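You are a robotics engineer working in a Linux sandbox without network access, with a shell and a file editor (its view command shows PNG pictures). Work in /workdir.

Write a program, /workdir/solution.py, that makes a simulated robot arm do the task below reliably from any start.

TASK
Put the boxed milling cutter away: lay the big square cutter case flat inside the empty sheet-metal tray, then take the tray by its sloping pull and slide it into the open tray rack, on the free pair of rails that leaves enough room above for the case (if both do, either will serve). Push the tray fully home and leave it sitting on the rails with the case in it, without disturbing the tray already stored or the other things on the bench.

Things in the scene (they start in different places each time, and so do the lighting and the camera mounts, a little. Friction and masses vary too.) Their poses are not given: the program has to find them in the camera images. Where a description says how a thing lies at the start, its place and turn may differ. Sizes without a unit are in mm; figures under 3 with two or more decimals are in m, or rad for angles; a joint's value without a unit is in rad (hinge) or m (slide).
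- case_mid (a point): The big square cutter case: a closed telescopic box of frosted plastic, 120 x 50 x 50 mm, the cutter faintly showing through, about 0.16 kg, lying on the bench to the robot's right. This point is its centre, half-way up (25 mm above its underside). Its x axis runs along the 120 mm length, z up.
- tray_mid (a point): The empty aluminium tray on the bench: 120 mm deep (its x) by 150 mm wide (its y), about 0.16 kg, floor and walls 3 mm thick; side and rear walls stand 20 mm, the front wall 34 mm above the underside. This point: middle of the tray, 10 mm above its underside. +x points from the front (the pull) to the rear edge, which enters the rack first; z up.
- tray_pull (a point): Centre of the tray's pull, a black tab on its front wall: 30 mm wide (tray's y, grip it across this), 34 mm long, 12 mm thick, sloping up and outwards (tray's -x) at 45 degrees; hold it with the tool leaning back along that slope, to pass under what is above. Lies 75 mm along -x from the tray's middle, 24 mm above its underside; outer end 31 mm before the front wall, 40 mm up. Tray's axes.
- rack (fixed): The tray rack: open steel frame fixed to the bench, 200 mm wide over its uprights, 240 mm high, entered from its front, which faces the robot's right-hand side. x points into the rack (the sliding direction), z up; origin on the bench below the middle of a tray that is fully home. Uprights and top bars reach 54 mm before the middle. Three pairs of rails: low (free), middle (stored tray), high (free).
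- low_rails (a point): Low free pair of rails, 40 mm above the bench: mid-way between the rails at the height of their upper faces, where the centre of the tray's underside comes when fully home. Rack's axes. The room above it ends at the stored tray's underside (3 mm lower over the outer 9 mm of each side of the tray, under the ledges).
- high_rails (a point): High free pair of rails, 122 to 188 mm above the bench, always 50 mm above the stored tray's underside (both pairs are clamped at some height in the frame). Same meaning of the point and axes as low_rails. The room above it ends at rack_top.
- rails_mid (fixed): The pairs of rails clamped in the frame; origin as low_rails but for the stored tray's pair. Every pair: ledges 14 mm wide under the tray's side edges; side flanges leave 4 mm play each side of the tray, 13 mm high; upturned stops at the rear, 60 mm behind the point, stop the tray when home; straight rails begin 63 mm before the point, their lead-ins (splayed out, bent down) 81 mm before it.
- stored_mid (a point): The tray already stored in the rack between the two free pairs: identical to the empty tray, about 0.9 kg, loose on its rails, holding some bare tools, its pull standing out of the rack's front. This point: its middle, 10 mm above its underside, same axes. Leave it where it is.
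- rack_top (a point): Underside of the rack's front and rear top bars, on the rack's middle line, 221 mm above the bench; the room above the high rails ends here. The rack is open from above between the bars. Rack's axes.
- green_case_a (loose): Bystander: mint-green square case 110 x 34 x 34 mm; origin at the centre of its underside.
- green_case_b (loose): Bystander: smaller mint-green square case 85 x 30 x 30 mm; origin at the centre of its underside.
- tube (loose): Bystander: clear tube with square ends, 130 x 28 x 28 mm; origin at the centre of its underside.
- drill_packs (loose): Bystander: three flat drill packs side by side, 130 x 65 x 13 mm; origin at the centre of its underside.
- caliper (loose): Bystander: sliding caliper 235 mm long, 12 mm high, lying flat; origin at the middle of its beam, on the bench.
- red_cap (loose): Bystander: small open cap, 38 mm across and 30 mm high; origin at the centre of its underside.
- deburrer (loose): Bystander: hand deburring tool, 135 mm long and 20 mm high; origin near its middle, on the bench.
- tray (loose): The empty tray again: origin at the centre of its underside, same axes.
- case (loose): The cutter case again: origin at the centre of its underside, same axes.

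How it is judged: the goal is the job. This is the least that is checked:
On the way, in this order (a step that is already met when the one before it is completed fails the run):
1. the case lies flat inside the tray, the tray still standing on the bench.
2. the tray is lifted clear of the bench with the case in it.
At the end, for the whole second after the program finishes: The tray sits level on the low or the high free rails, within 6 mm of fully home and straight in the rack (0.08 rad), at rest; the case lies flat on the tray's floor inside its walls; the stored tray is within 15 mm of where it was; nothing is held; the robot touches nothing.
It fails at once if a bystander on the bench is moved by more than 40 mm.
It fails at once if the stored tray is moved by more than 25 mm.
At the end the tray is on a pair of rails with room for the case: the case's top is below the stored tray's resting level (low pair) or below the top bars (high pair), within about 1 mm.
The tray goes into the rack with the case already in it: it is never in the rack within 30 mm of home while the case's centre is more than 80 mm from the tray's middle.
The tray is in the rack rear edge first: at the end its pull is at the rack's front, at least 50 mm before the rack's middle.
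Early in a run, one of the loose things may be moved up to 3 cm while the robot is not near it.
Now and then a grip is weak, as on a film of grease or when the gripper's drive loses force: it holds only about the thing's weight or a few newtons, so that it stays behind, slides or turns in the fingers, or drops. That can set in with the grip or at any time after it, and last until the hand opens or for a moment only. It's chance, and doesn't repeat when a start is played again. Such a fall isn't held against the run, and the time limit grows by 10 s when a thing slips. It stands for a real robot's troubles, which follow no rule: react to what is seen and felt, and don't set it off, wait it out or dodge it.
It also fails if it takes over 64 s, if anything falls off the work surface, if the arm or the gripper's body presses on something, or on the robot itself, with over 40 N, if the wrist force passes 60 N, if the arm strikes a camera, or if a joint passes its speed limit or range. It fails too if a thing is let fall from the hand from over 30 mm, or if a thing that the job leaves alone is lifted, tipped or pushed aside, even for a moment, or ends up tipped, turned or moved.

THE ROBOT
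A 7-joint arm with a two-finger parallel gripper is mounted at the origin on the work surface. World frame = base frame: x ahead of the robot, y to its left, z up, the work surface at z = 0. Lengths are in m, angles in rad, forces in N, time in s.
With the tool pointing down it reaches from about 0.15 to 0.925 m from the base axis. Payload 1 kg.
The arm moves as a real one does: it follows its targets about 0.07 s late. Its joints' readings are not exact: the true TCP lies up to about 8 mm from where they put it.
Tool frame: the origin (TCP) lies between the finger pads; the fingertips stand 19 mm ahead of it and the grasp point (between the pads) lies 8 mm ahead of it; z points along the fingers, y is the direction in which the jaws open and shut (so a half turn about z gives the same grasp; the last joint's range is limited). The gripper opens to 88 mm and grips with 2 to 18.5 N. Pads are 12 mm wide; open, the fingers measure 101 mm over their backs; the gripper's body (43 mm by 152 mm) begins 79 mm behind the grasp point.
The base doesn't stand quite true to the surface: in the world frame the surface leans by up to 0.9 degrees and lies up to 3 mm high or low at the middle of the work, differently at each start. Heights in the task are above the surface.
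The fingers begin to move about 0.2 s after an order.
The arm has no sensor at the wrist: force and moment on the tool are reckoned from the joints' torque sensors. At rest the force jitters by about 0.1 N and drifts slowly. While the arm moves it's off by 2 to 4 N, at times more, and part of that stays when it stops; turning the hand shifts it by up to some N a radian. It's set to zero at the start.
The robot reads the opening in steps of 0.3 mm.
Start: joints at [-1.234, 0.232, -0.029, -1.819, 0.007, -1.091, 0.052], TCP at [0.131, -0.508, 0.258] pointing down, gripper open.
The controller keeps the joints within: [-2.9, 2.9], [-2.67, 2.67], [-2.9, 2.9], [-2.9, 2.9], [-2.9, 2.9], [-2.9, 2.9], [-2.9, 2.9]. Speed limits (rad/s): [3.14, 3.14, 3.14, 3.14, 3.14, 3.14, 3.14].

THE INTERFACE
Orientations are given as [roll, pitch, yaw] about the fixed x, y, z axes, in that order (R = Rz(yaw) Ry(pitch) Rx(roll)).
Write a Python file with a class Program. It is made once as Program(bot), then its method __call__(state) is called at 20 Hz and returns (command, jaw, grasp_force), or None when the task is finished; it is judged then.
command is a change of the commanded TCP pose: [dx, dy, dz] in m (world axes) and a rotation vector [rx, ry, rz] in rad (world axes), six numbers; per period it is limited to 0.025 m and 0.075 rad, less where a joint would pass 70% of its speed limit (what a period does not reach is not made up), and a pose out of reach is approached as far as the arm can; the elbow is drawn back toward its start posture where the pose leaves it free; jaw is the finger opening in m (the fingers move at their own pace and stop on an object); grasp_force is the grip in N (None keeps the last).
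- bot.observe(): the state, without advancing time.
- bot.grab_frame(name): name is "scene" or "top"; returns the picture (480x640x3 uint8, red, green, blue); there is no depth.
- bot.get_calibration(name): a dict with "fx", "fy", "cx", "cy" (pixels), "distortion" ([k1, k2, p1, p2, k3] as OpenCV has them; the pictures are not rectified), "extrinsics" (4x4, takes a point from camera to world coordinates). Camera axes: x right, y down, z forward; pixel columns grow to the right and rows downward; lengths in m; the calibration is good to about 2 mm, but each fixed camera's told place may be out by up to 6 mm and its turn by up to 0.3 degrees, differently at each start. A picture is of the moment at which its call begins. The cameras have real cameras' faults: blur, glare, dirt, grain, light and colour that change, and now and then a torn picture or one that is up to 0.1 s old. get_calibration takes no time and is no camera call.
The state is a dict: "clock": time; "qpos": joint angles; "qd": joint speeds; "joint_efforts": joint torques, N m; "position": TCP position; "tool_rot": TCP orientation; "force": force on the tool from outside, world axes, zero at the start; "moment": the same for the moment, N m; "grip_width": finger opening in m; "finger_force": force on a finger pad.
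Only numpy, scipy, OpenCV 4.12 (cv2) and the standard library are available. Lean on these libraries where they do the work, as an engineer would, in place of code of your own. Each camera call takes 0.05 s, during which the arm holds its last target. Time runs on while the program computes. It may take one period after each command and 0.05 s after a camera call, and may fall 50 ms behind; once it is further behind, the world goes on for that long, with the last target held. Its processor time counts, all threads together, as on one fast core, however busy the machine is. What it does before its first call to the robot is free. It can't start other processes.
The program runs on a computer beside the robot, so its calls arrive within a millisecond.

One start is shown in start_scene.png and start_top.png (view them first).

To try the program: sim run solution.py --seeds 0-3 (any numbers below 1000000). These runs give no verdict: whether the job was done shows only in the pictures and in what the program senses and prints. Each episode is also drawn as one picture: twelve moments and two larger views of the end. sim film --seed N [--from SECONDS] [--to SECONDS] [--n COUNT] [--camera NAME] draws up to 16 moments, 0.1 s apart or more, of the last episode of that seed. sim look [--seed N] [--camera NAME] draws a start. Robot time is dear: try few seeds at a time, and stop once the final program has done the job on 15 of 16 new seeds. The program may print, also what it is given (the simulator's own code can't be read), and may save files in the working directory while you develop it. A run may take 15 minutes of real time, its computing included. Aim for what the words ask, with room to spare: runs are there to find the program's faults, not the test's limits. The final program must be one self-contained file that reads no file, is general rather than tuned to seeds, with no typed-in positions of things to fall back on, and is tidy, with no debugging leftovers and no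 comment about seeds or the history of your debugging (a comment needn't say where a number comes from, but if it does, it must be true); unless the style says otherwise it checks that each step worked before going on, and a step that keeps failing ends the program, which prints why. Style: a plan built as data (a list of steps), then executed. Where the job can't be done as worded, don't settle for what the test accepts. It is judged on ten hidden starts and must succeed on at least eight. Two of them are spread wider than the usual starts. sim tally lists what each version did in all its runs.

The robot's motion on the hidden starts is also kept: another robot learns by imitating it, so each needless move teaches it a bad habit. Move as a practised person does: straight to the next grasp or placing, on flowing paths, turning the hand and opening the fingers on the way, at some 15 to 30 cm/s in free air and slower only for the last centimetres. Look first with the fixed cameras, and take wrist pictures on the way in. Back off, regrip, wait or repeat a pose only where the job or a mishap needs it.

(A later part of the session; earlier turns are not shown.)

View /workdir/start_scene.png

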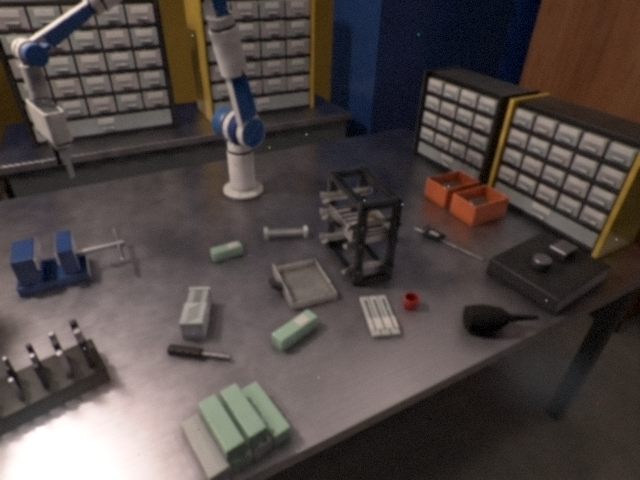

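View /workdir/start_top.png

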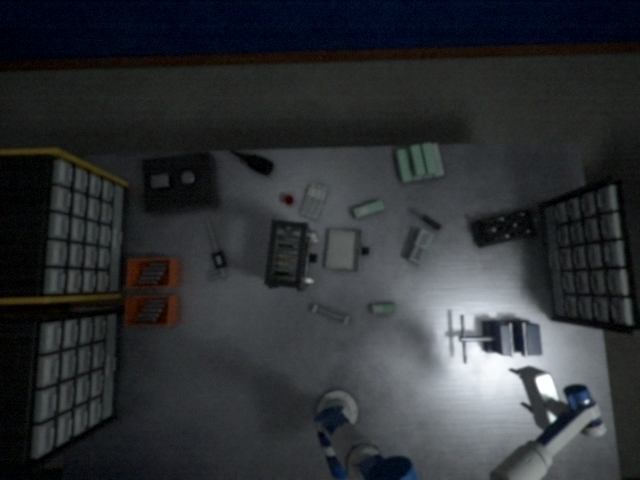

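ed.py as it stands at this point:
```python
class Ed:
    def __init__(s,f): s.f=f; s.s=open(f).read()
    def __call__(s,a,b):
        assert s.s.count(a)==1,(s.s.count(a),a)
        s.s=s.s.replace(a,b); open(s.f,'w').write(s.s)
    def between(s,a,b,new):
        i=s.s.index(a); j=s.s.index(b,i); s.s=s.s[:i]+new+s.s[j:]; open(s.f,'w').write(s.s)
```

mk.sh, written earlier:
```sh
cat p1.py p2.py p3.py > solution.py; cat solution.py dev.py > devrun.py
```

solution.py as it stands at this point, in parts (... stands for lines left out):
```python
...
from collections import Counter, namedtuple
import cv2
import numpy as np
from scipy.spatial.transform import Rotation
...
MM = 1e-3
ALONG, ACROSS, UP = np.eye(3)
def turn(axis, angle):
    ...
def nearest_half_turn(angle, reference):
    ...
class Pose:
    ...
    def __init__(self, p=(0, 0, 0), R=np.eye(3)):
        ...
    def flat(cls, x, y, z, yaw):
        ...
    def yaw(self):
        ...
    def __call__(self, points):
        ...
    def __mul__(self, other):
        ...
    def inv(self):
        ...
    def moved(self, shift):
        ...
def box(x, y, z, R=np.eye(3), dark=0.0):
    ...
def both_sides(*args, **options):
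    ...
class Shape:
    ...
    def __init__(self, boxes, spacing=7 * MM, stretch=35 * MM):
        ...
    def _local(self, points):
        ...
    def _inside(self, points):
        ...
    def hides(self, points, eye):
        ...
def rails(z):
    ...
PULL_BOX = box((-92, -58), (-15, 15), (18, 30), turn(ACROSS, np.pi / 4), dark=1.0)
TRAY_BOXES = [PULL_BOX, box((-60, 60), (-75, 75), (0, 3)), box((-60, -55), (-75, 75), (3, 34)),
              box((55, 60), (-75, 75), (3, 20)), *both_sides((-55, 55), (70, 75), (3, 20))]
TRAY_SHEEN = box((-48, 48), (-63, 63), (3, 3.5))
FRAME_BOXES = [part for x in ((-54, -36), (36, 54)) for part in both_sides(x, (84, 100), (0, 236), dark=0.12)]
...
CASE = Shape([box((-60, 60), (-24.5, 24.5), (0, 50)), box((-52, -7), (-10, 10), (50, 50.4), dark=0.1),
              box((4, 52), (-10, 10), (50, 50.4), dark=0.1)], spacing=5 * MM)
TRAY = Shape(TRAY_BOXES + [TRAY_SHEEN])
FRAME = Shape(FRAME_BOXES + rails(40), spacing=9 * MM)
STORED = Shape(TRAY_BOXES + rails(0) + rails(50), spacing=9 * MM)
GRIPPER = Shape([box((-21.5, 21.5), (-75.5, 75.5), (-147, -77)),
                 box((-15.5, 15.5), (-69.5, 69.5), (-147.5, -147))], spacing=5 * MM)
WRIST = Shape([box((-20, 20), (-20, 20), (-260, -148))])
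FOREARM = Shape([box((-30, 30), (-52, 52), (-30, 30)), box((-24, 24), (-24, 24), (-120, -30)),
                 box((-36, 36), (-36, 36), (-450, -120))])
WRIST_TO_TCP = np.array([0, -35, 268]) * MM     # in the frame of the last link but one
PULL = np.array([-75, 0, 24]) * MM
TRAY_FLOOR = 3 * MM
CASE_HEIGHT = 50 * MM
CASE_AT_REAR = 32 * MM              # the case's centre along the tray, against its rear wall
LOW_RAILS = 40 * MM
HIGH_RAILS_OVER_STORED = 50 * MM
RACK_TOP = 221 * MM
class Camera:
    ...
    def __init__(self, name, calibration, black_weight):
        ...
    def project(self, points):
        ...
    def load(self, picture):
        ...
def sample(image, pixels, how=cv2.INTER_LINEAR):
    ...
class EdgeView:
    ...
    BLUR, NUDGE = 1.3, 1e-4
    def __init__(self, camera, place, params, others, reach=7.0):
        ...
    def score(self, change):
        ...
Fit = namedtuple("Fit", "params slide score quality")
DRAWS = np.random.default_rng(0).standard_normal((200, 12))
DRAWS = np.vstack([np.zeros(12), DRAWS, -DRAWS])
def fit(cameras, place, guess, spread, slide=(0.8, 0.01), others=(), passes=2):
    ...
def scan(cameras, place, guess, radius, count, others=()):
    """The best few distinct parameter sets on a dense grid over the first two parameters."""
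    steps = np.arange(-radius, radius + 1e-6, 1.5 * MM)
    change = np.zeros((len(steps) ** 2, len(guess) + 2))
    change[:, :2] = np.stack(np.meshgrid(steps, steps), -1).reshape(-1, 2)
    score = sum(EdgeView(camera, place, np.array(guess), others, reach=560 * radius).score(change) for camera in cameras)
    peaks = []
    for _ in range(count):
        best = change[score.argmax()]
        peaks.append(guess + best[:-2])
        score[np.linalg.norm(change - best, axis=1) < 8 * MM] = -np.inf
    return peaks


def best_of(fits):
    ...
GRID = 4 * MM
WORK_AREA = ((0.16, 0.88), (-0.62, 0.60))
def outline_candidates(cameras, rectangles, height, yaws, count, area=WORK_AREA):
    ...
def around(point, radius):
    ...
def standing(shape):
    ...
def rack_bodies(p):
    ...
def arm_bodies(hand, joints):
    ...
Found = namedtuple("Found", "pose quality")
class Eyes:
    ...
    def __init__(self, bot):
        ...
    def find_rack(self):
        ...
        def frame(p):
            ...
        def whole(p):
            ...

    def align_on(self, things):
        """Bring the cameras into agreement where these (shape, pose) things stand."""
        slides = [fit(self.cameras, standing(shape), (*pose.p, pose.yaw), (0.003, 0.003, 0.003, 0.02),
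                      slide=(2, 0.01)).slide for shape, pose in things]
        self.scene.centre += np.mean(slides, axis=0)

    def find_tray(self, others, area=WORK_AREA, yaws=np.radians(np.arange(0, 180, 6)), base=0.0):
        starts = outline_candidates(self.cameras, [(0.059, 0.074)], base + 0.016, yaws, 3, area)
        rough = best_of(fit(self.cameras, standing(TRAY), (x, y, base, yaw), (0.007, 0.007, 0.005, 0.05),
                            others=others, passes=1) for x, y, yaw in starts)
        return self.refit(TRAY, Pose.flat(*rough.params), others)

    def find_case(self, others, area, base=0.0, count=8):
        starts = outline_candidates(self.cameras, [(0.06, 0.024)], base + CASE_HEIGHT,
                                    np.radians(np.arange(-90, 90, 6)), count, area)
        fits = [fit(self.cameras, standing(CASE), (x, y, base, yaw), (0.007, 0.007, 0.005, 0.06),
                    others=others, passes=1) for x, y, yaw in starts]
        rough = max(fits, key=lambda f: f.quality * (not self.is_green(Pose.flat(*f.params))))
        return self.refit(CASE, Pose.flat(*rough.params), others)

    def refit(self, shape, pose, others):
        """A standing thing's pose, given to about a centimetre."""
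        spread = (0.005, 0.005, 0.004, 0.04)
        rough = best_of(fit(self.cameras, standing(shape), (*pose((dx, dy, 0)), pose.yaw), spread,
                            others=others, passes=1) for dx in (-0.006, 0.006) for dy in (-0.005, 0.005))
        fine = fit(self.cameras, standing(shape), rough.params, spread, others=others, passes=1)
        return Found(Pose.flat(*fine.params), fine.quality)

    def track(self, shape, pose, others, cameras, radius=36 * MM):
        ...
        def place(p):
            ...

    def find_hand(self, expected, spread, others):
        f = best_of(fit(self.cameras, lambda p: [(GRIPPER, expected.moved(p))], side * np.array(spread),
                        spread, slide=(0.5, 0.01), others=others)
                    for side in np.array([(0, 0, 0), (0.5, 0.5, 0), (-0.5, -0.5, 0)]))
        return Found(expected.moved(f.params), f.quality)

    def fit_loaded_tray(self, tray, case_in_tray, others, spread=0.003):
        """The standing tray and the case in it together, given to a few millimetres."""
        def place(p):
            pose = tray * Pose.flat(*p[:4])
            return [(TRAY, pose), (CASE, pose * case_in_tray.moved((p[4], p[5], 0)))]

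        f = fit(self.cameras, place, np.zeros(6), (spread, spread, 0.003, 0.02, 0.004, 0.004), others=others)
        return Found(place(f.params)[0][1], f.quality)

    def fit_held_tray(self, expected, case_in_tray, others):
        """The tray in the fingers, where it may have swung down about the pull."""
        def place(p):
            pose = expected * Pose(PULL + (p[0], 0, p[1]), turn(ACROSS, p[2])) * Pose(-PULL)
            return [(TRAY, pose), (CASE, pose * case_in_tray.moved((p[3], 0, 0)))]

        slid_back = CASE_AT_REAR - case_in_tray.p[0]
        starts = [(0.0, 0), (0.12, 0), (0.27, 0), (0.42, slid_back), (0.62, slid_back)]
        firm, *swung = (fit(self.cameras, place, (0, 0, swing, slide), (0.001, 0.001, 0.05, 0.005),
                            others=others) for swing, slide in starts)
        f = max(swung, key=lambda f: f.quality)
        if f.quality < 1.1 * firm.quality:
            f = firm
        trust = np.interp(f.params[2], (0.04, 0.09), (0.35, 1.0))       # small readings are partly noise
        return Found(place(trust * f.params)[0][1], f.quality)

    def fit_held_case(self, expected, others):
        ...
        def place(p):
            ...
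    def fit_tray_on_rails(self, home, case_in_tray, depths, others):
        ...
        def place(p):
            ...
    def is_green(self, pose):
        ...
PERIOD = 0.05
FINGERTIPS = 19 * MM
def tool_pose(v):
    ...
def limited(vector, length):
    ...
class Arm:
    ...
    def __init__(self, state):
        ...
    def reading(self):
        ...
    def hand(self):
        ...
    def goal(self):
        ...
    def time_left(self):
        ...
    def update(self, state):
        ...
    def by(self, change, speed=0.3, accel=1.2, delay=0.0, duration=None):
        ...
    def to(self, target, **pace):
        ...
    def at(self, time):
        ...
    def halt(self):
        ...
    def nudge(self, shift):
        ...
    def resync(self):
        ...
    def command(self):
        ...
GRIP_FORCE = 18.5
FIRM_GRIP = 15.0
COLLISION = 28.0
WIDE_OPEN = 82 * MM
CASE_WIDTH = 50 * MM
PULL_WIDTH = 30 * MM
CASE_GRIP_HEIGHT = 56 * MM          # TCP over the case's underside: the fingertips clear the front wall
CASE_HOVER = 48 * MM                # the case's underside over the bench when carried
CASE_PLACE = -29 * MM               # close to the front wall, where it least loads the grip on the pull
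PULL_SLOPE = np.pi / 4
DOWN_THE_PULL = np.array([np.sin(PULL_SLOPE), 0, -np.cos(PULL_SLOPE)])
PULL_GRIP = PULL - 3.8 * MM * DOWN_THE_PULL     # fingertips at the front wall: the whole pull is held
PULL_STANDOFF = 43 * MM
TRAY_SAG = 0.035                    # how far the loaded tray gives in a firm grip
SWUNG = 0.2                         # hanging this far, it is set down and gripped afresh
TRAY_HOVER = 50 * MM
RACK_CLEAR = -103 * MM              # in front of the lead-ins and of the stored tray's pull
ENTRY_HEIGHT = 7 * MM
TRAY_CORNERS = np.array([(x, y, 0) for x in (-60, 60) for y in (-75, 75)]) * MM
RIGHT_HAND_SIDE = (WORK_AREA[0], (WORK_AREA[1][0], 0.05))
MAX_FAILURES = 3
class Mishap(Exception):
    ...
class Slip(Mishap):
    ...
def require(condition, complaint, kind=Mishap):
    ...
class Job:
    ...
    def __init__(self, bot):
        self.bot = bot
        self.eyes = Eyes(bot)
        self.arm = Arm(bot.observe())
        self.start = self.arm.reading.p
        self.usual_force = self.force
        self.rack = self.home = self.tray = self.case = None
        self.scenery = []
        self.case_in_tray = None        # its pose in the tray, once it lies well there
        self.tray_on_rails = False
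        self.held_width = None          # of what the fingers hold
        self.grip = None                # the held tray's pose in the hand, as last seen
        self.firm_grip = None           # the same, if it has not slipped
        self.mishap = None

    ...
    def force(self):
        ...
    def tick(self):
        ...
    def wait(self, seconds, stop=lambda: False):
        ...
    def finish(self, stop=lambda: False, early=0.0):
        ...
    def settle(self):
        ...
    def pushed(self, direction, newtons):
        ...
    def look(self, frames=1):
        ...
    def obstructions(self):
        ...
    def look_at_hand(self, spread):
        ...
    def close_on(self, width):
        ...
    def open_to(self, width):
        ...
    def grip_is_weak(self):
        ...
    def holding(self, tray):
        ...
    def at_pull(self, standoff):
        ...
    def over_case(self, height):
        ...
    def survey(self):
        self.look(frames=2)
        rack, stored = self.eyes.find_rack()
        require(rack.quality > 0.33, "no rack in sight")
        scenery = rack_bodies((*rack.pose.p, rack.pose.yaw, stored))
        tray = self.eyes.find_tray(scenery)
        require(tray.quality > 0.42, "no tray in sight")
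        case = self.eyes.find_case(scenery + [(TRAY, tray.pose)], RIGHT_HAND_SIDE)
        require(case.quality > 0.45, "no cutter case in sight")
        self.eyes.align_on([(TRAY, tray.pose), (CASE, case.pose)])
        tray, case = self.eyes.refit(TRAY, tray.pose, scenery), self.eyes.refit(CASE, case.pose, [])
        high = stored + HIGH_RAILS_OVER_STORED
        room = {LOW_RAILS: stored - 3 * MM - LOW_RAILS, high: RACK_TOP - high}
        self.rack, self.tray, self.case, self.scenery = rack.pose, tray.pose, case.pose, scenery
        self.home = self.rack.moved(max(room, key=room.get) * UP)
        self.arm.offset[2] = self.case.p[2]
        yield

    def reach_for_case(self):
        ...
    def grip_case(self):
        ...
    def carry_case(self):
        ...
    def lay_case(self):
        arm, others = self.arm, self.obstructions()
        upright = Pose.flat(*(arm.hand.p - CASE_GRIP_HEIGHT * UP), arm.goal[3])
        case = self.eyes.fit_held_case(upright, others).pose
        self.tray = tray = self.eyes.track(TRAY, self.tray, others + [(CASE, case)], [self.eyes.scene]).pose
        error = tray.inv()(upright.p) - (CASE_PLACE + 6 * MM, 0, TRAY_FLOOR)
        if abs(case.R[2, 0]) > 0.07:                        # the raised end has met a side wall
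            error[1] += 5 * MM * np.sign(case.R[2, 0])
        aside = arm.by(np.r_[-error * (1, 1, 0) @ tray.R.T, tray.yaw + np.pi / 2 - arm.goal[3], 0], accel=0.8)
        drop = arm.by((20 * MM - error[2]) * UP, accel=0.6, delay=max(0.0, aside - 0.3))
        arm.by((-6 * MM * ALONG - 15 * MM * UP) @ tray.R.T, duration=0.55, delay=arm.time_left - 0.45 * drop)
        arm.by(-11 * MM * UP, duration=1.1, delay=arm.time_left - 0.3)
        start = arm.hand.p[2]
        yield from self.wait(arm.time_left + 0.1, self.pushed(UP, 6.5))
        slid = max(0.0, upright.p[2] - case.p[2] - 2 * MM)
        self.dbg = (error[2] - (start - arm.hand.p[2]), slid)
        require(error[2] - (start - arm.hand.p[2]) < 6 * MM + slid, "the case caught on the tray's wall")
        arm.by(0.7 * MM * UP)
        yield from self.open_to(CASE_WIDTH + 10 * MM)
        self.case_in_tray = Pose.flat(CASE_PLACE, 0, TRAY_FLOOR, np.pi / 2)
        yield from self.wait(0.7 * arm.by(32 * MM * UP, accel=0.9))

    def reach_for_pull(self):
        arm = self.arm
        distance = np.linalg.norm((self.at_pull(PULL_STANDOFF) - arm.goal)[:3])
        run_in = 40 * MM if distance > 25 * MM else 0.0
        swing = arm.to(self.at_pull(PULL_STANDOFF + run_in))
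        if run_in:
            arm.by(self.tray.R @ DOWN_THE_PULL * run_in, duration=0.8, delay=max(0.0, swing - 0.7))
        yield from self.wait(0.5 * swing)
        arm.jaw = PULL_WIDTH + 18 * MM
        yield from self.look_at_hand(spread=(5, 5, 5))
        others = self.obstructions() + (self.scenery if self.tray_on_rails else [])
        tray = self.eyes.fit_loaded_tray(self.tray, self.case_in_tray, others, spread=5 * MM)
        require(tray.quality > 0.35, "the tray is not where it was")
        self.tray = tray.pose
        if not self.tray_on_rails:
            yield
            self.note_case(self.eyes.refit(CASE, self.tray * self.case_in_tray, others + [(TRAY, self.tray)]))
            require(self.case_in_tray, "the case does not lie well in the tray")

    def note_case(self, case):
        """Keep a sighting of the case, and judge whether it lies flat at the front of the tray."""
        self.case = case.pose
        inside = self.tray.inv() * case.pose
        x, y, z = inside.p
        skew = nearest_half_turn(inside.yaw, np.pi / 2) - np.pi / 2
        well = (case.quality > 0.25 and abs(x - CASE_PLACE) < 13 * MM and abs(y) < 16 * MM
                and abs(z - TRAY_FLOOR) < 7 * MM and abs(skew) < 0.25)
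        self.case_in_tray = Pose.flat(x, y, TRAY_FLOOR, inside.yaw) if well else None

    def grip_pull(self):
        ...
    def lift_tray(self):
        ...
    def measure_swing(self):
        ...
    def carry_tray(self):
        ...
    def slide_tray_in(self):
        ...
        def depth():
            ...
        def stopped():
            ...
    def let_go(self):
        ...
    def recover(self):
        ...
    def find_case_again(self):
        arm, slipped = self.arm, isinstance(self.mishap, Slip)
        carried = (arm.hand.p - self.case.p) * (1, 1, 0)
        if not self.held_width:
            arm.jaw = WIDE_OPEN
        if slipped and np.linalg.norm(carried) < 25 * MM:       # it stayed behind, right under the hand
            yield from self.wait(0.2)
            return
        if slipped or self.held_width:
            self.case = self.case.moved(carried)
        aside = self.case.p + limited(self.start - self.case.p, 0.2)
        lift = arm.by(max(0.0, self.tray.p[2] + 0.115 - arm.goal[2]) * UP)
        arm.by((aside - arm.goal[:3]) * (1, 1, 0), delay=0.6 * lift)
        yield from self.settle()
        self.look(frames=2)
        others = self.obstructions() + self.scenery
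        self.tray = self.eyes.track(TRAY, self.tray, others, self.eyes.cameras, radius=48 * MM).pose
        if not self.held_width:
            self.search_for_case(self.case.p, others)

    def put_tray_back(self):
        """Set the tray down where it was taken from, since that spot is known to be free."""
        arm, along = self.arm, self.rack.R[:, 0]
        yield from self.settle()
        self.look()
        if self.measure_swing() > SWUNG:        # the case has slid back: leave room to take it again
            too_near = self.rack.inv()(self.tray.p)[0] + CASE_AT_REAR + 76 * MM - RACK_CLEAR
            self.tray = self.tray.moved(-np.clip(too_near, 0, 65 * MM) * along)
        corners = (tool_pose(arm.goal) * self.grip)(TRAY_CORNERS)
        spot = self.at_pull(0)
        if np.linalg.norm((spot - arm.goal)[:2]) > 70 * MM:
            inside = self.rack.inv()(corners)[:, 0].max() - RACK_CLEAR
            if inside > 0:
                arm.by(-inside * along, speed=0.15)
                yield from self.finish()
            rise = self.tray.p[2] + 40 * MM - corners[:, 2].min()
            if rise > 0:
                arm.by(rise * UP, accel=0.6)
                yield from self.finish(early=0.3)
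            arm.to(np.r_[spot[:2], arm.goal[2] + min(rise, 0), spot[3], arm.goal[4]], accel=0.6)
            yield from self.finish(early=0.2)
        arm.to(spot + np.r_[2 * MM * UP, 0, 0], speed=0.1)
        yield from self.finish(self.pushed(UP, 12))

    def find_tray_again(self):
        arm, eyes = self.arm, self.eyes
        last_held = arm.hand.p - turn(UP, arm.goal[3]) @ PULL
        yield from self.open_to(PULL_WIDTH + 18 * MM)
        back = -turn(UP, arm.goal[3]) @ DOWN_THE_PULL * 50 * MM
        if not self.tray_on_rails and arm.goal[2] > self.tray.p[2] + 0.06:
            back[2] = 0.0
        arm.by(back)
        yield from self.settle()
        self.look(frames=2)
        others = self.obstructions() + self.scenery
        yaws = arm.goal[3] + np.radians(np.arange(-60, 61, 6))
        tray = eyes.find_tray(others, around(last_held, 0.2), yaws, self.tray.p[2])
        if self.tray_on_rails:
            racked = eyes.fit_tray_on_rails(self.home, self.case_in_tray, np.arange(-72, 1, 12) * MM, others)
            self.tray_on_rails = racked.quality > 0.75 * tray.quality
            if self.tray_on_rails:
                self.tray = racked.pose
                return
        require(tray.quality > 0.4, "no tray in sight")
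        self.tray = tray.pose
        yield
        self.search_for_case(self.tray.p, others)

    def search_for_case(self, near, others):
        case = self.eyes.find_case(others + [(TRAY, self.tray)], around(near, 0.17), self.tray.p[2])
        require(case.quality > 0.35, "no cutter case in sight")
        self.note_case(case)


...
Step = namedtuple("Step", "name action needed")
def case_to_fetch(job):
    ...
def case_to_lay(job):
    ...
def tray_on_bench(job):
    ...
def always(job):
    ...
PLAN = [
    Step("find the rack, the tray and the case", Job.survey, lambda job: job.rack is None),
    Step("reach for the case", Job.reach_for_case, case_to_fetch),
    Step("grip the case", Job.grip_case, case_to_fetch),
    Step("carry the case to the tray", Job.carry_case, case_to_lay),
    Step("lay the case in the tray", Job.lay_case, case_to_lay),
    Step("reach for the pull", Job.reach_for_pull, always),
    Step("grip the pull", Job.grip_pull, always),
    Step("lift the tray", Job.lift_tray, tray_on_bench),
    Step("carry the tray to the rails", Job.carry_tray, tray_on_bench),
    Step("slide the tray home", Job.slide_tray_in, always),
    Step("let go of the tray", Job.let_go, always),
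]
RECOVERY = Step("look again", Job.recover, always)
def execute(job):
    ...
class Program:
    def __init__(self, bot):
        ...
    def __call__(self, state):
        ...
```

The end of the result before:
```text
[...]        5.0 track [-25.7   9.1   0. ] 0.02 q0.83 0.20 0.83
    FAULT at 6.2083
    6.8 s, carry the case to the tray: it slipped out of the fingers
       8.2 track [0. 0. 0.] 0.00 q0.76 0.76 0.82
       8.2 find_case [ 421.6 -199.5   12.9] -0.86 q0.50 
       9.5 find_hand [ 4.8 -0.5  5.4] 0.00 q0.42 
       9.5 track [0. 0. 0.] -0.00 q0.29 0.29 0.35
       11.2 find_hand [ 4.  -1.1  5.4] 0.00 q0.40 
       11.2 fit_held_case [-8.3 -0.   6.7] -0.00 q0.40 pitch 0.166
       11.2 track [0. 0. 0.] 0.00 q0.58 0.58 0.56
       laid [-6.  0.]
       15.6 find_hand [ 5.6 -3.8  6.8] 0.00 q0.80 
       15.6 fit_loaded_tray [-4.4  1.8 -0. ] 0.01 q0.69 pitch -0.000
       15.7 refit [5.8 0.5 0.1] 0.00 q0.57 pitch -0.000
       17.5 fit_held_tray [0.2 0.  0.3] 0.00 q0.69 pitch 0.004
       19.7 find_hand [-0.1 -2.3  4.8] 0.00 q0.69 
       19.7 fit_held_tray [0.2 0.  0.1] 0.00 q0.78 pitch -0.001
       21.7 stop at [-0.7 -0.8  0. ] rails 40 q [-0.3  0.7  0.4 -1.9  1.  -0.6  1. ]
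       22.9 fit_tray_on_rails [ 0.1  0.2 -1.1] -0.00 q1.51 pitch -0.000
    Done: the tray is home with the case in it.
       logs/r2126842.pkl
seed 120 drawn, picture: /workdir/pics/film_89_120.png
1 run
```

```bash
cd /workdir && export OMP_NUM_THREADS=1 OPENBLAS_NUM_THREADS=1; cat > e5.py <<'E'
from ed import Ed
R=Ed('p1.py')
R.between("    def find_tray(self","    def find_case(",'''    def find_tray(self, others, area=WORK_AREA, yaws=np.radians(np.arange(0, 180, 6)), base=0.0, rise=0.005):
        """The tray, standing within about rise of the height base."""
        starts = outline_candidates(self.cameras, [(0.059, 0.074)], base + 0.016, yaws, 3, area)
        rough = best_of(fit(self.cameras, standing(TRAY), (x, y, base, yaw), (0.007, 0.007, rise, 0.05),
                            others=others, passes=1) for x, y, yaw in starts)
        return self.refit(TRAY, Pose.flat(*rough.params), others, 0.8 * rise)

''')
R("def refit(self, shape, pose, others):","def refit(self, shape, pose, others, rise=0.004):")
R("spread = (0.005, 0.005, 0.004, 0.04)","spread = (0.005, 0.005, rise, 0.04)")
R("""    score = sum(EdgeView(camera, place, np.array(guess), others, reach=560 * radius).score(change) for camera in cameras)
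""","""    views = [EdgeView(camera, place, np.array(guess), others, reach=560 * radius) for camera in cameras]
    score = sum(view.score(change) for view in views)
""")
R("case_in_tray, others, spread=0.003):","case_in_tray, others):")
R("(spread, spread, 0.003, 0.02, 0.004, 0.004)","(0.005, 0.005, 0.002, 0.02, 0.004, 0.004)")
R=Ed('p3.py')
R("CASE_HOVER = 48","CASE_HOVER = 60")
R("self.rack = self.home = self.tray = self.case = None\n","self.rack = self.home = self.tray = self.case = None\n        self.bench = 0.0                # its height under the tray\n")
R("self.arm.offset[2] = self.case.p[2]","self.bench, self.arm.offset[2] = self.tray.p[2], self.case.p[2]")
R.between("        others = self.obstructions() + (self.scenery if","    def note_case",'''        eyes, others = self.eyes, self.obstructions()
        if self.tray_on_rails:
            self.tray = eyes.fit_loaded_tray(self.tray, self.case_in_tray, others + self.scenery).pose
            return
        case = self.tray * self.case_in_tray
        tray = eyes.track(TRAY, self.tray, others + [(CASE, case)], eyes.cameras).pose
        tray = eyes.fit_loaded_tray(tray, tray.inv() * case, others)
        require(tray.quality > 0.35, "the tray is not where it was")
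        self.tray = tray.pose
        self.note_case(eyes.refit(CASE, case, others + [(TRAY, self.tray)]))
        require(self.case_in_tray, "the case does not lie well in the tray")

''')
R("self.tray.p[2] + 0.115 - arm.goal[2]","self.bench + CASE_HOVER + CASE_GRIP_HEIGHT - arm.goal[2]")
R("rise = self.tray.p[2] + 40","rise = self.bench + 40")
R("arm.goal[2] > self.tray.p[2] + 0.06","arm.goal[2] > self.bench + 0.06")
R("yaws, self.tray.p[2])","yaws, self.bench, rise=1 * MM)")
R("around(near, 0.17), self.tray.p[2])","around(near, 0.17), self.bench)")
R("< 6 * MM + slid","< 5.5 * MM + slid")
E
python3 e5.py; sh mk.sh; python3 -m pyflakes solution.py
for s in 1 -1; do cat devrun.py - > fw$s.py <<E
_tr=Eyes.track; _n=[0]
def tr(e,shape,pose,o,c,**k):
    r=_tr(e,shape,pose,o,c,**k)
    if len(c)==1 and not _n[0]:
        _n[0]=1; print('FAULT bias'); return Found(r.pose*Pose((0,$s*0.02,0)),r.quality)
    return r
Eyes.track=tr
E
done
(sim run fw1.py --seeds 117; sim run fw-1.py --seeds 118; sim run devrun.py --seeds 121-124 ) 2>&1
```

```text
seed 117: ran (23.19 s, 2.29 s of it while the program computed)
  peaks (forces smoothed over 0.04 s; joint_speed as a share of its limit): {'wrist_N': 19.98, 'joint_speed': 0.3}
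  printed:
       0.2 find_rack [624.2 276.2   0. ] 1.24 q0.95 h 102
       0.2 find_tray [ 509.9 -147.8   -9.4] 1.16 q1.00 
       0.2 find_case [ 504.6 -423.5   -9.6] 0.05 q0.90 
       0.2 refit [ 0.4 -0.2  0.1] -0.00 q1.02 pitch -0.000
       0.2 refit [0.1 0.2 0.1] 0.00 q0.90 pitch -0.000
       4.1 find_hand [-0.5  8.6 -5.2] 0.00 q0.90 
       4.1 track [0. 0. 0.] 0.00 q0.72 0.72 0.73
       4.8 track [-17.9  -3.7   0. ] -0.00 q0.97 0.43 0.97
       6.8 find_hand [-2.2 10.8 -5.1] 0.00 q0.91 
       6.8 fit_held_case [1.  0.  1.4] 0.00 q0.75 pitch -0.020
       6.8 track [0. 0. 0.] -0.00 q0.82 0.82 0.82
    FAULT bias
    7.6 s, lay the case in the tray: the case caught on the tray's wall
       9.2 track [ -0.9 -16.7   0. ] 0.00 q1.00 0.56 1.00
       10.5 find_hand [-3.9 10.5 -5.1] 0.00 q0.94 
       10.5 fit_held_case [ 1.  -0.  -1.3] 0.00 q0.64 pitch -0.020
       10.5 track [0. 0. 0.] -0.00 q0.84 0.84 0.84
       laid [1. 0.]
       14.6 find_hand [ 2.4  5.3 -4.9] 0.00 q0.83 
       14.6 track [0. 0. 0.] -0.00 q1.03 1.03 1.03
       14.6 fit_loaded_tray [ 0.3 -1.7  0.9] -0.00 q0.91 pitch -0.000
       14.6 refit [-3.1  1.5  2.8] 0.00 q0.76 pitch -0.000
       16.6 fit_held_tray [ 1.1 -0.   0.8] 0.00 q0.76 pitch -0.002
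       18.6 find_hand [-3.  10.4 -3.3] 0.00 q0.94 
       18.6 fit_held_tray [ 1.  -0.   0.1] 0.00 q0.83 pitch 0.002
       20.7 stop at [ 0.4 -1.2 -1.6] rails 152 q [-0.2  0.4  0.3 -1.9  1.  -0.7  1.2]
       21.9 fit_tray_on_rails [-3.5  2.7  1.1] -0.01 q0.98 pitch -0.000
    Done: the tray is home with the case in it.
       logs/r2133112.pkl
seed 117 drawn, picture: /workdir/pics/film_90_117.png
1 run
seed 118: ran (23.99 s, 2.29 s of it while the program computed)
  peaks (forces smoothed over 0.04 s; joint_speed as a share of its limit): {'wrist_N': 19.52, 'joint_speed': 0.32}
  printed:
       0.2 find_rack [535.8 365.8   0. ] 1.46 q0.89 h 83
       0.2 find_tray [ 442.5 -149.8   -2.3] 0.72 q0.85 
       0.2 find_case [ 541.6 -370.8   -5. ] -0.18 q0.92 
       0.2 refit [-0.5 -0.2  0.2] -0.00 q0.85 pitch -0.000
       0.2 refit [-0.2 -0.3  0. ] -0.00 q0.93 pitch -0.000
       4.3 find_hand [ 0.5  6.6 -1.9] 0.00 q0.70 
       4.3 track [0. 0. 0.] 0.00 q0.79 0.79 0.80
       5.0 track [0. 0. 0.] -0.00 q0.83 0.83 0.83
       7.0 find_hand [-2.   5.7 -1.9] 0.00 q0.75 
       7.0 fit_held_case [0.7 0.  0.1] 0.00 q0.49 pitch -0.014
       7.0 track [0. 0. 0.] -0.00 q0.55 0.55 0.55
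    FAULT bias
    8.0 s, lay the case in the tray: the case caught on the tray's wall
       9.5 track [-1.1 17.4  0. ] 0.01 q0.81 0.64 0.81
       10.8 find_hand [-2.6  5.7 -1.9] 0.00 q0.72 
       10.8 fit_held_case [-0.7  0.   0.7] -0.00 q0.35 pitch 0.013
       10.8 track [0. 0. 0.] 0.00 q0.52 0.52 0.54
       laid [-3.1  0. ]
       15.2 find_hand [-4.4  4.6 -2.8] 0.00 q1.06 
       15.2 track [0. 0. 0.] 0.00 q0.94 0.94 0.94
       15.2 fit_loaded_tray [ 0.2 -0.6 -1.5] -0.01 q0.91 pitch -0.000
       15.2 refit [-2.1  0.9 -2.5] -0.01 q0.98 pitch -0.000
       17.1 fit_held_tray [ 0.8  0.  -0.2] 0.00 q0.84 pitch 0.008
       19.3 find_hand [-4.3  8.1 -4.1] 0.00 q0.91 
       19.3 fit_held_tray [ 0.4 -0.  -0.1] 0.00 q0.84 pitch 0.001
       21.5 stop at [ 2.2 -3.2 -0.1] rails 133 q [-0.1  0.4  0.3 -2.   1.  -0.7  1.1]
       22.7 fit_tray_on_rails [ 0.9 -1.   0.1] -0.00 q0.86 pitch -0.000
    Done: the tray is home with the case in it.
       logs/r2137188.pkl
seed 118 drawn, picture: /workdir/pics/film_91_118.png
1 run
seed 121: ran (19.62 s, 1.97 s of it while the program computed)
  peaks (forces smoothed over 0.04 s; joint_speed as a share of its limit): {'wrist_N': 11.2, 'joint_speed': 0.2}
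  printed:
       0.2 find_rack [555.4 256.5   0. ] 1.09 q0.92 h 104
       0.2 find_tray [594.1 -43.2  -3.5] 1.51 q0.92 
       0.2 find_case [ 582.3 -321.8   -3.6] 0.06 q0.94 
       0.2 refit [-0.9  0.2  0.1] 0.00 q0.91 pitch -0.000
       0.2 refit [-0.5 -0.4  0.1] -0.00 q0.95 pitch -0.000
       4.4 find_hand [-4.1  0.  -2.1] 0.00 q0.97 
       4.4 track [0. 0. 0.] 0.00 q0.77 0.77 0.76
       5.1 track [  1.2 -16.    0. ] 0.01 q0.90 0.70 0.90
       7.2 find_hand [-6.1  0.8 -2.1] 0.00 q0.87 
       7.2 fit_held_case [-0.2  0.   0.7] -0.00 q0.61 pitch 0.005
       7.2 track [0. 0. 0.] -0.00 q0.93 0.93 0.94
       laid [0.2 0. ]
       11.2 find_hand [-4.1 -1.5 -3.3] 0.00 q0.89 
       11.2 track [0. 0. 0.] -0.00 q0.98 0.98 0.98
       11.2 fit_loaded_tray [ 1.4  0.  -0.7] -0.00 q0.91 pitch -0.000
       11.2 refit [-1.4  1.1  0.9] 0.00 q0.79 pitch -0.000
       13.1 fit_held_tray [0.6 0.  0.3] 0.00 q0.84 pitch -0.002
       15.0 find_hand [-5.6 -2.3 -4.6] 0.00 q0.98 
       15.0 fit_held_tray [0.9 0.  0.6] 0.00 q0.79 pitch -0.002
       17.1 stop at [ 0.6 -0.9 -1.8] rails 154 q [-0.1  0.3  0.2 -2.1  1.2 -0.6  1.1]
       18.3 fit_tray_on_rails [-6.1  2.3 -0.3] 0.01 q1.19 pitch -0.000
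    Done: the tray is home with the case in it.
       logs/r2141161.pkl
seed 122: ran (37.82 s, 3.37 s of it while the program computed)
  peaks (forces smoothed over 0.04 s; joint_speed as a share of its limit): {'wrist_N': 14.32, 'joint_speed': 0.23}
  printed:
       0.2 find_rack [553.3  93.2   0. ] 1.14 q0.87 h 124
       0.2 find_tray [ 582.2 -154.1    0.6] 1.09 q0.77 
       0.2 find_case [ 362.7 -314.5    1.8] -0.54 q0.99 
       0.2 refit [ 0. -0. -0.] 0.00 q0.77 pitch -0.000
       0.2 refit [ 0.1 -0.1 -0.1] -0.00 q0.98 pitch -0.000
       3.5 find_hand [-4.1  1.8  0.9] 0.00 q0.88 
       3.5 track [0. 0. 0.] 0.00 q0.77 0.77 0.78
       4.2 track [-10.7  23.9   0. ] -0.01 q0.70 0.24 0.70
       6.2 find_hand [-4.9  4.2  0.9] 0.00 q0.94 
       6.2 fit_held_case [ 1.1  0.  -0.1] -0.00 q0.62 pitch -0.023
       6.2 track [0. 0. 0.] 0.00 q0.50 0.50 0.49
       laid [0.9 0. ]
       10.2 find_hand [-5.5  0.8 -3.3] 0.00 q0.94 
       10.2 track [0. 0. 0.] 0.00 q0.79 0.79 0.78
       10.2 fit_loaded_tray [ 1.3 -0.5 -0.2] -0.00 q0.72 pitch -0.000
       10.2 refit [0.1 1.  0.8] -0.00 q0.77 pitch -0.000
    11.4 s, lift the tray: the grip went weak
       11.7 fit_held_tray [ 1.6 -0.  -0.6] 0.00 q0.64 pitch 0.071
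    11.9 s, look again: it slipped out of the fingers
       13.2 find_tray [ 566.7 -170.5    1.7] 1.08 q0.65 
       13.4 find_case [ 550.9 -195.4    3.4] -0.51 q0.88 
       laid [0.9 0. ]
       14.0 find_hand [-5.5  0.6 -3.7] 0.00 q0.92 
       14.0 track [0. 0. 0.] -0.00 q0.77 0.77 0.74
       14.0 fit_loaded_tray [ 2.2  0.7 -0.7] -0.00 q0.73 pitch -0.000
       14.0 refit [ 0.1 -0.1 -1.3] -0.00 q0.83 pitch -0.000
       15.9 fit_held_tray [ 0.7 -0.   0.2] 0.00 q0.74 pitch -0.003
       17.4 find_hand [-5.6  0.5 -2.2] 0.00 q0.92 
       17.4 fit_held_tray [ 0.7 -0.   0.1] 0.00 q0.61 pitch 0.363
    17.4 s, carry the tray to the rails: the tray swung down in the fingers
       17.7 fit_held_tray [0.9 0.  0.1] 0.00 q0.60 pitch 0.353
       21.5 find_tray [ 567.1 -165.9   -1.2] 1.09 q0.62 
       21.7 find_case [ 588.9 -138.2    3.3] -0.48 q0.97 
       23.8 find_hand [-6.   3.7  1.1] 0.00 q0.94 
       23.8 track [0. 0. 0.] -0.00 q0.62 0.62 0.62
       25.9 find_hand [-5.2  2.7  1.1] 0.00 q0.89 
       25.9 fit_held_case [ 0.6 -0.  -0.6] 0.00 q0.61 pitch -0.012
       25.9 track [0. 0. 0.] 0.00 q0.50 0.50 0.51
       laid [2. 0.]
       29.9 find_hand [-4.9  0.4 -3.1] 0.00 q0.90 
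       29.9 track [0. 0. 0.] 0.00 q0.81 0.81 0.78
       29.9 fit_loaded_tray [ 3.1 -0.4  0.8] -0.00 q0.74 pitch -0.000
       29.9 refit [-0.  -2.7  2. ] -0.02 q0.78 pitch -0.000
       31.8 fit_held_tray [ 0.6 -0.   0.6] 0.00 q0.75 pitch -0.001
       33.2 find_hand [-5.8  0.1 -2.5] 0.00 q0.92 
       33.2 fit_held_tray [0.6 0.  0.4] 0.00 q0.74 pitch -0.006
       35.3 stop at [-1.6 -0.4 -1.4] rails 40 q [-0.6  0.5  0.4 -2.1  1.1 -0.7  0.8]
       36.5 fit_tray_on_rails [0.8 2.3 0.9] -0.00 q1.53 pitch -0.000
    Done: the tray is home with the case in it.
       logs/r2145600.pkl
seed 123: ran (39.9 s, 3.15 s of it while the program computed)
  peaks (forces smoothed over 0.04 s; joint_speed as a share of its limit): {'wrist_N': 15.46, 'joint_speed': 0.41}
  printed:
       0.2 find_rack [640.1 292.7   0. ] 1.31 q0.77 h 112
       0.2 find_tray [ 633.8 -144.1   -3.5] 0.92 q0.63 
       0.2 find_case [ 623.1 -305.7   -1.5] -0.05 q0.85 
       0.2 refit [ 0.4  0.  -0.1] -0.00 q0.63 pitch -0.000
       0.2 refit [0.2 0.  0.2] 0.00 q0.85 pitch -0.000
       4.7 find_hand [ 5.2  9.8 -1.6] 0.00 q0.92 
       4.7 track [0. 0. 0.] 0.00 q0.58 0.58 0.60
       5.4 track [0. 0. 0.] -0.00 q0.37 0.37 0.39
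       7.0 find_hand [ 4.6 10.6 -1.6] 0.00 q0.84 
       7.0 fit_held_case [ 0.8 -0.   1.3] 0.00 q0.76 pitch -0.015
       7.0 track [ 28.  -19.5   0. ] -0.05 q0.27 0.11 0.27
    7.9 s, lay the case in the tray: the case caught on the tray's wall
       9.5 track [-1.9 17.6  0. ] 0.02 q0.63 0.44 0.63
       10.7 find_hand [ 4.2 10.1 -1.5] 0.00 q0.83 
       10.7 fit_held_case [-5.8  0.   1.7] 0.00 q0.66 pitch 0.117
       10.7 track [0. 0. 0.] 0.00 q0.36 0.36 0.38
       laid [2.2 0. ]
       14.8 find_hand [ 5.3  7.8 -4.5] 0.00 q0.84 
       14.8 track [0. 0. 0.] 0.00 q0.64 0.64 0.64
       14.8 fit_loaded_tray [ 0.6 -1.1  1. ] -0.01 q0.62 pitch -0.000
       14.8 refit [ 5.1 -0.8  2.3] -0.02 q0.79 pitch -0.000
       16.8 fit_held_tray [ 0.5 -0.   0.6] 0.00 q0.58 pitch -0.007
       18.6 find_hand [ 4.6  8.7 -2.2] 0.00 q0.85 
       18.6 fit_held_tray [0.5 0.  0.5] 0.00 q0.79 pitch 0.368
    18.6 s, carry the tray to the rails: the tray swung down in the fingers
       18.9 fit_held_tray [1.4 0.  0.8] 0.00 q0.78 pitch 0.361
       23.1 find_tray [ 654.8 -120.7   -2.7] 0.87 q0.56 
       23.2 find_case [675.5 -95.5   2.1] -0.67 q0.91 
       25.4 find_hand [ 4.3 11.1 -1.5] 0.00 q0.83 
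       25.4 track [0. 0. 0.] -0.00 q0.61 0.61 0.62
       27.4 find_hand [ 3.7 10.3 -1.5] 0.00 q0.78 
       27.4 fit_held_case [ 0.7  0.  -1.4] 0.00 q0.65 pitch -0.014
       27.4 track [0. 0. 0.] 0.00 q0.32 0.32 0.35
       laid [-1.8  0. ]
       31.7 find_hand [ 5.1  7.9 -4.6] 0.00 q0.84 
       31.7 track [0. 0. 0.] 0.00 q0.57 0.57 0.62
       31.7 fit_loaded_tray [-1.4 -0.1  0.3] -0.01 q0.62 pitch -0.000
       31.7 refit [ 0.8 -0.2  1.2] -0.02 q0.83 pitch -0.000
       33.6 fit_held_tray [ 0.4 -0.   0.5] 0.00 q0.62 pitch -0.009
       35.4 find_hand [ 3.9  9.5 -2.3] 0.00 q0.87 
       35.4 fit_held_tray [ 0.7  0.  -0. ] 0.00 q0.76 pitch 0.002
       37.4 stop at [-0.5 -1.3  2. ] rails 40 q [-0.3  0.6  0.4 -1.9  1.  -0.6  1. ]
       38.5 fit_tray_on_rails [ 1.5  1.  -0. ] 0.00 q1.43 pitch -0.000
    Done: the tray is home with the case in it.
       logs/r2144575.pkl
seed 124: ran (18.99 s, 2.04 s of it while the program computed)
  peaks (forces smoothed over 0.04 s; joint_speed as a share of its limit): {'wrist_N': 15.85, 'joint_speed': 0.38}
  printed:
       0.2 find_rack [580.1 202.6   0. ] 1.04 q0.99 h 111
       0.2 find_tray [ 678.4 -207.1   -3. ] 0.55 q1.02 
       0.2 find_case [ 406.9 -344.5   -2.6] -0.20 q0.79 
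       0.2 refit [-0.3 -0.8 -0.8] 0.00 q1.03 pitch -0.000
       0.2 refit [ 0.5 -0.8  1.1] -0.00 q0.82 pitch -0.000
       3.7 find_hand [ 9.9  5.7 -3.9] 0.00 q0.80 
       3.7 track [0. 0. 0.] -0.00 q0.62 0.62 0.61
       4.3 track [0. 0. 0.] -0.00 q1.00 1.00 1.00
       6.5 find_hand [ 6.2  7.9 -4. ] 0.00 q0.84 
       6.5 fit_held_case [ 1.3 -0.   1.6] -0.00 q0.63 pitch -0.027
       6.5 track [0. 0. 0.] -0.00 q0.58 0.58 0.60
       laid [-1.  0.]
       10.6 find_hand [ 9.3  8.8 -0.7] 0.00 q0.87 
       10.6 track [0. 0. 0.] -0.00 q1.00 1.00 1.02
       10.6 fit_loaded_tray [ 1.3  0.3 -0.1] -0.01 q0.91 pitch -0.000
       10.6 refit [-1.1 -2.9  1.3] -0.01 q0.77 pitch -0.000
       12.5 fit_held_tray [ 0.4  0.  -0.1] 0.00 q0.83 pitch -0.008
       14.5 find_hand [11.2  3.5  3.4] 0.00 q0.83 
       14.5 fit_held_tray [ 0.5 -0.  -0.3] 0.00 q0.78 pitch -0.001
       16.5 stop at [-1.6 -1.3  1.7] rails 40 q [-0.4  0.5  0.3 -2.2  1.5 -0.6  0.6]
       17.7 fit_tray_on_rails [-1.8  1.9 -0.5] 0.01 q1.20 pitch -0.000
    Done: the tray is home with the case in it.
       logs/r2141230.pkl
seed 121 drawn, picture: /workdir/pics/film_95_121.png
seed 122 drawn, picture: /workdir/pics/film_95_122.png
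seed 123 drawn, picture: /workdir/pics/film_95_123.png
seed 124 drawn, picture: /workdir/pics/film_95_124.png
4 run
```

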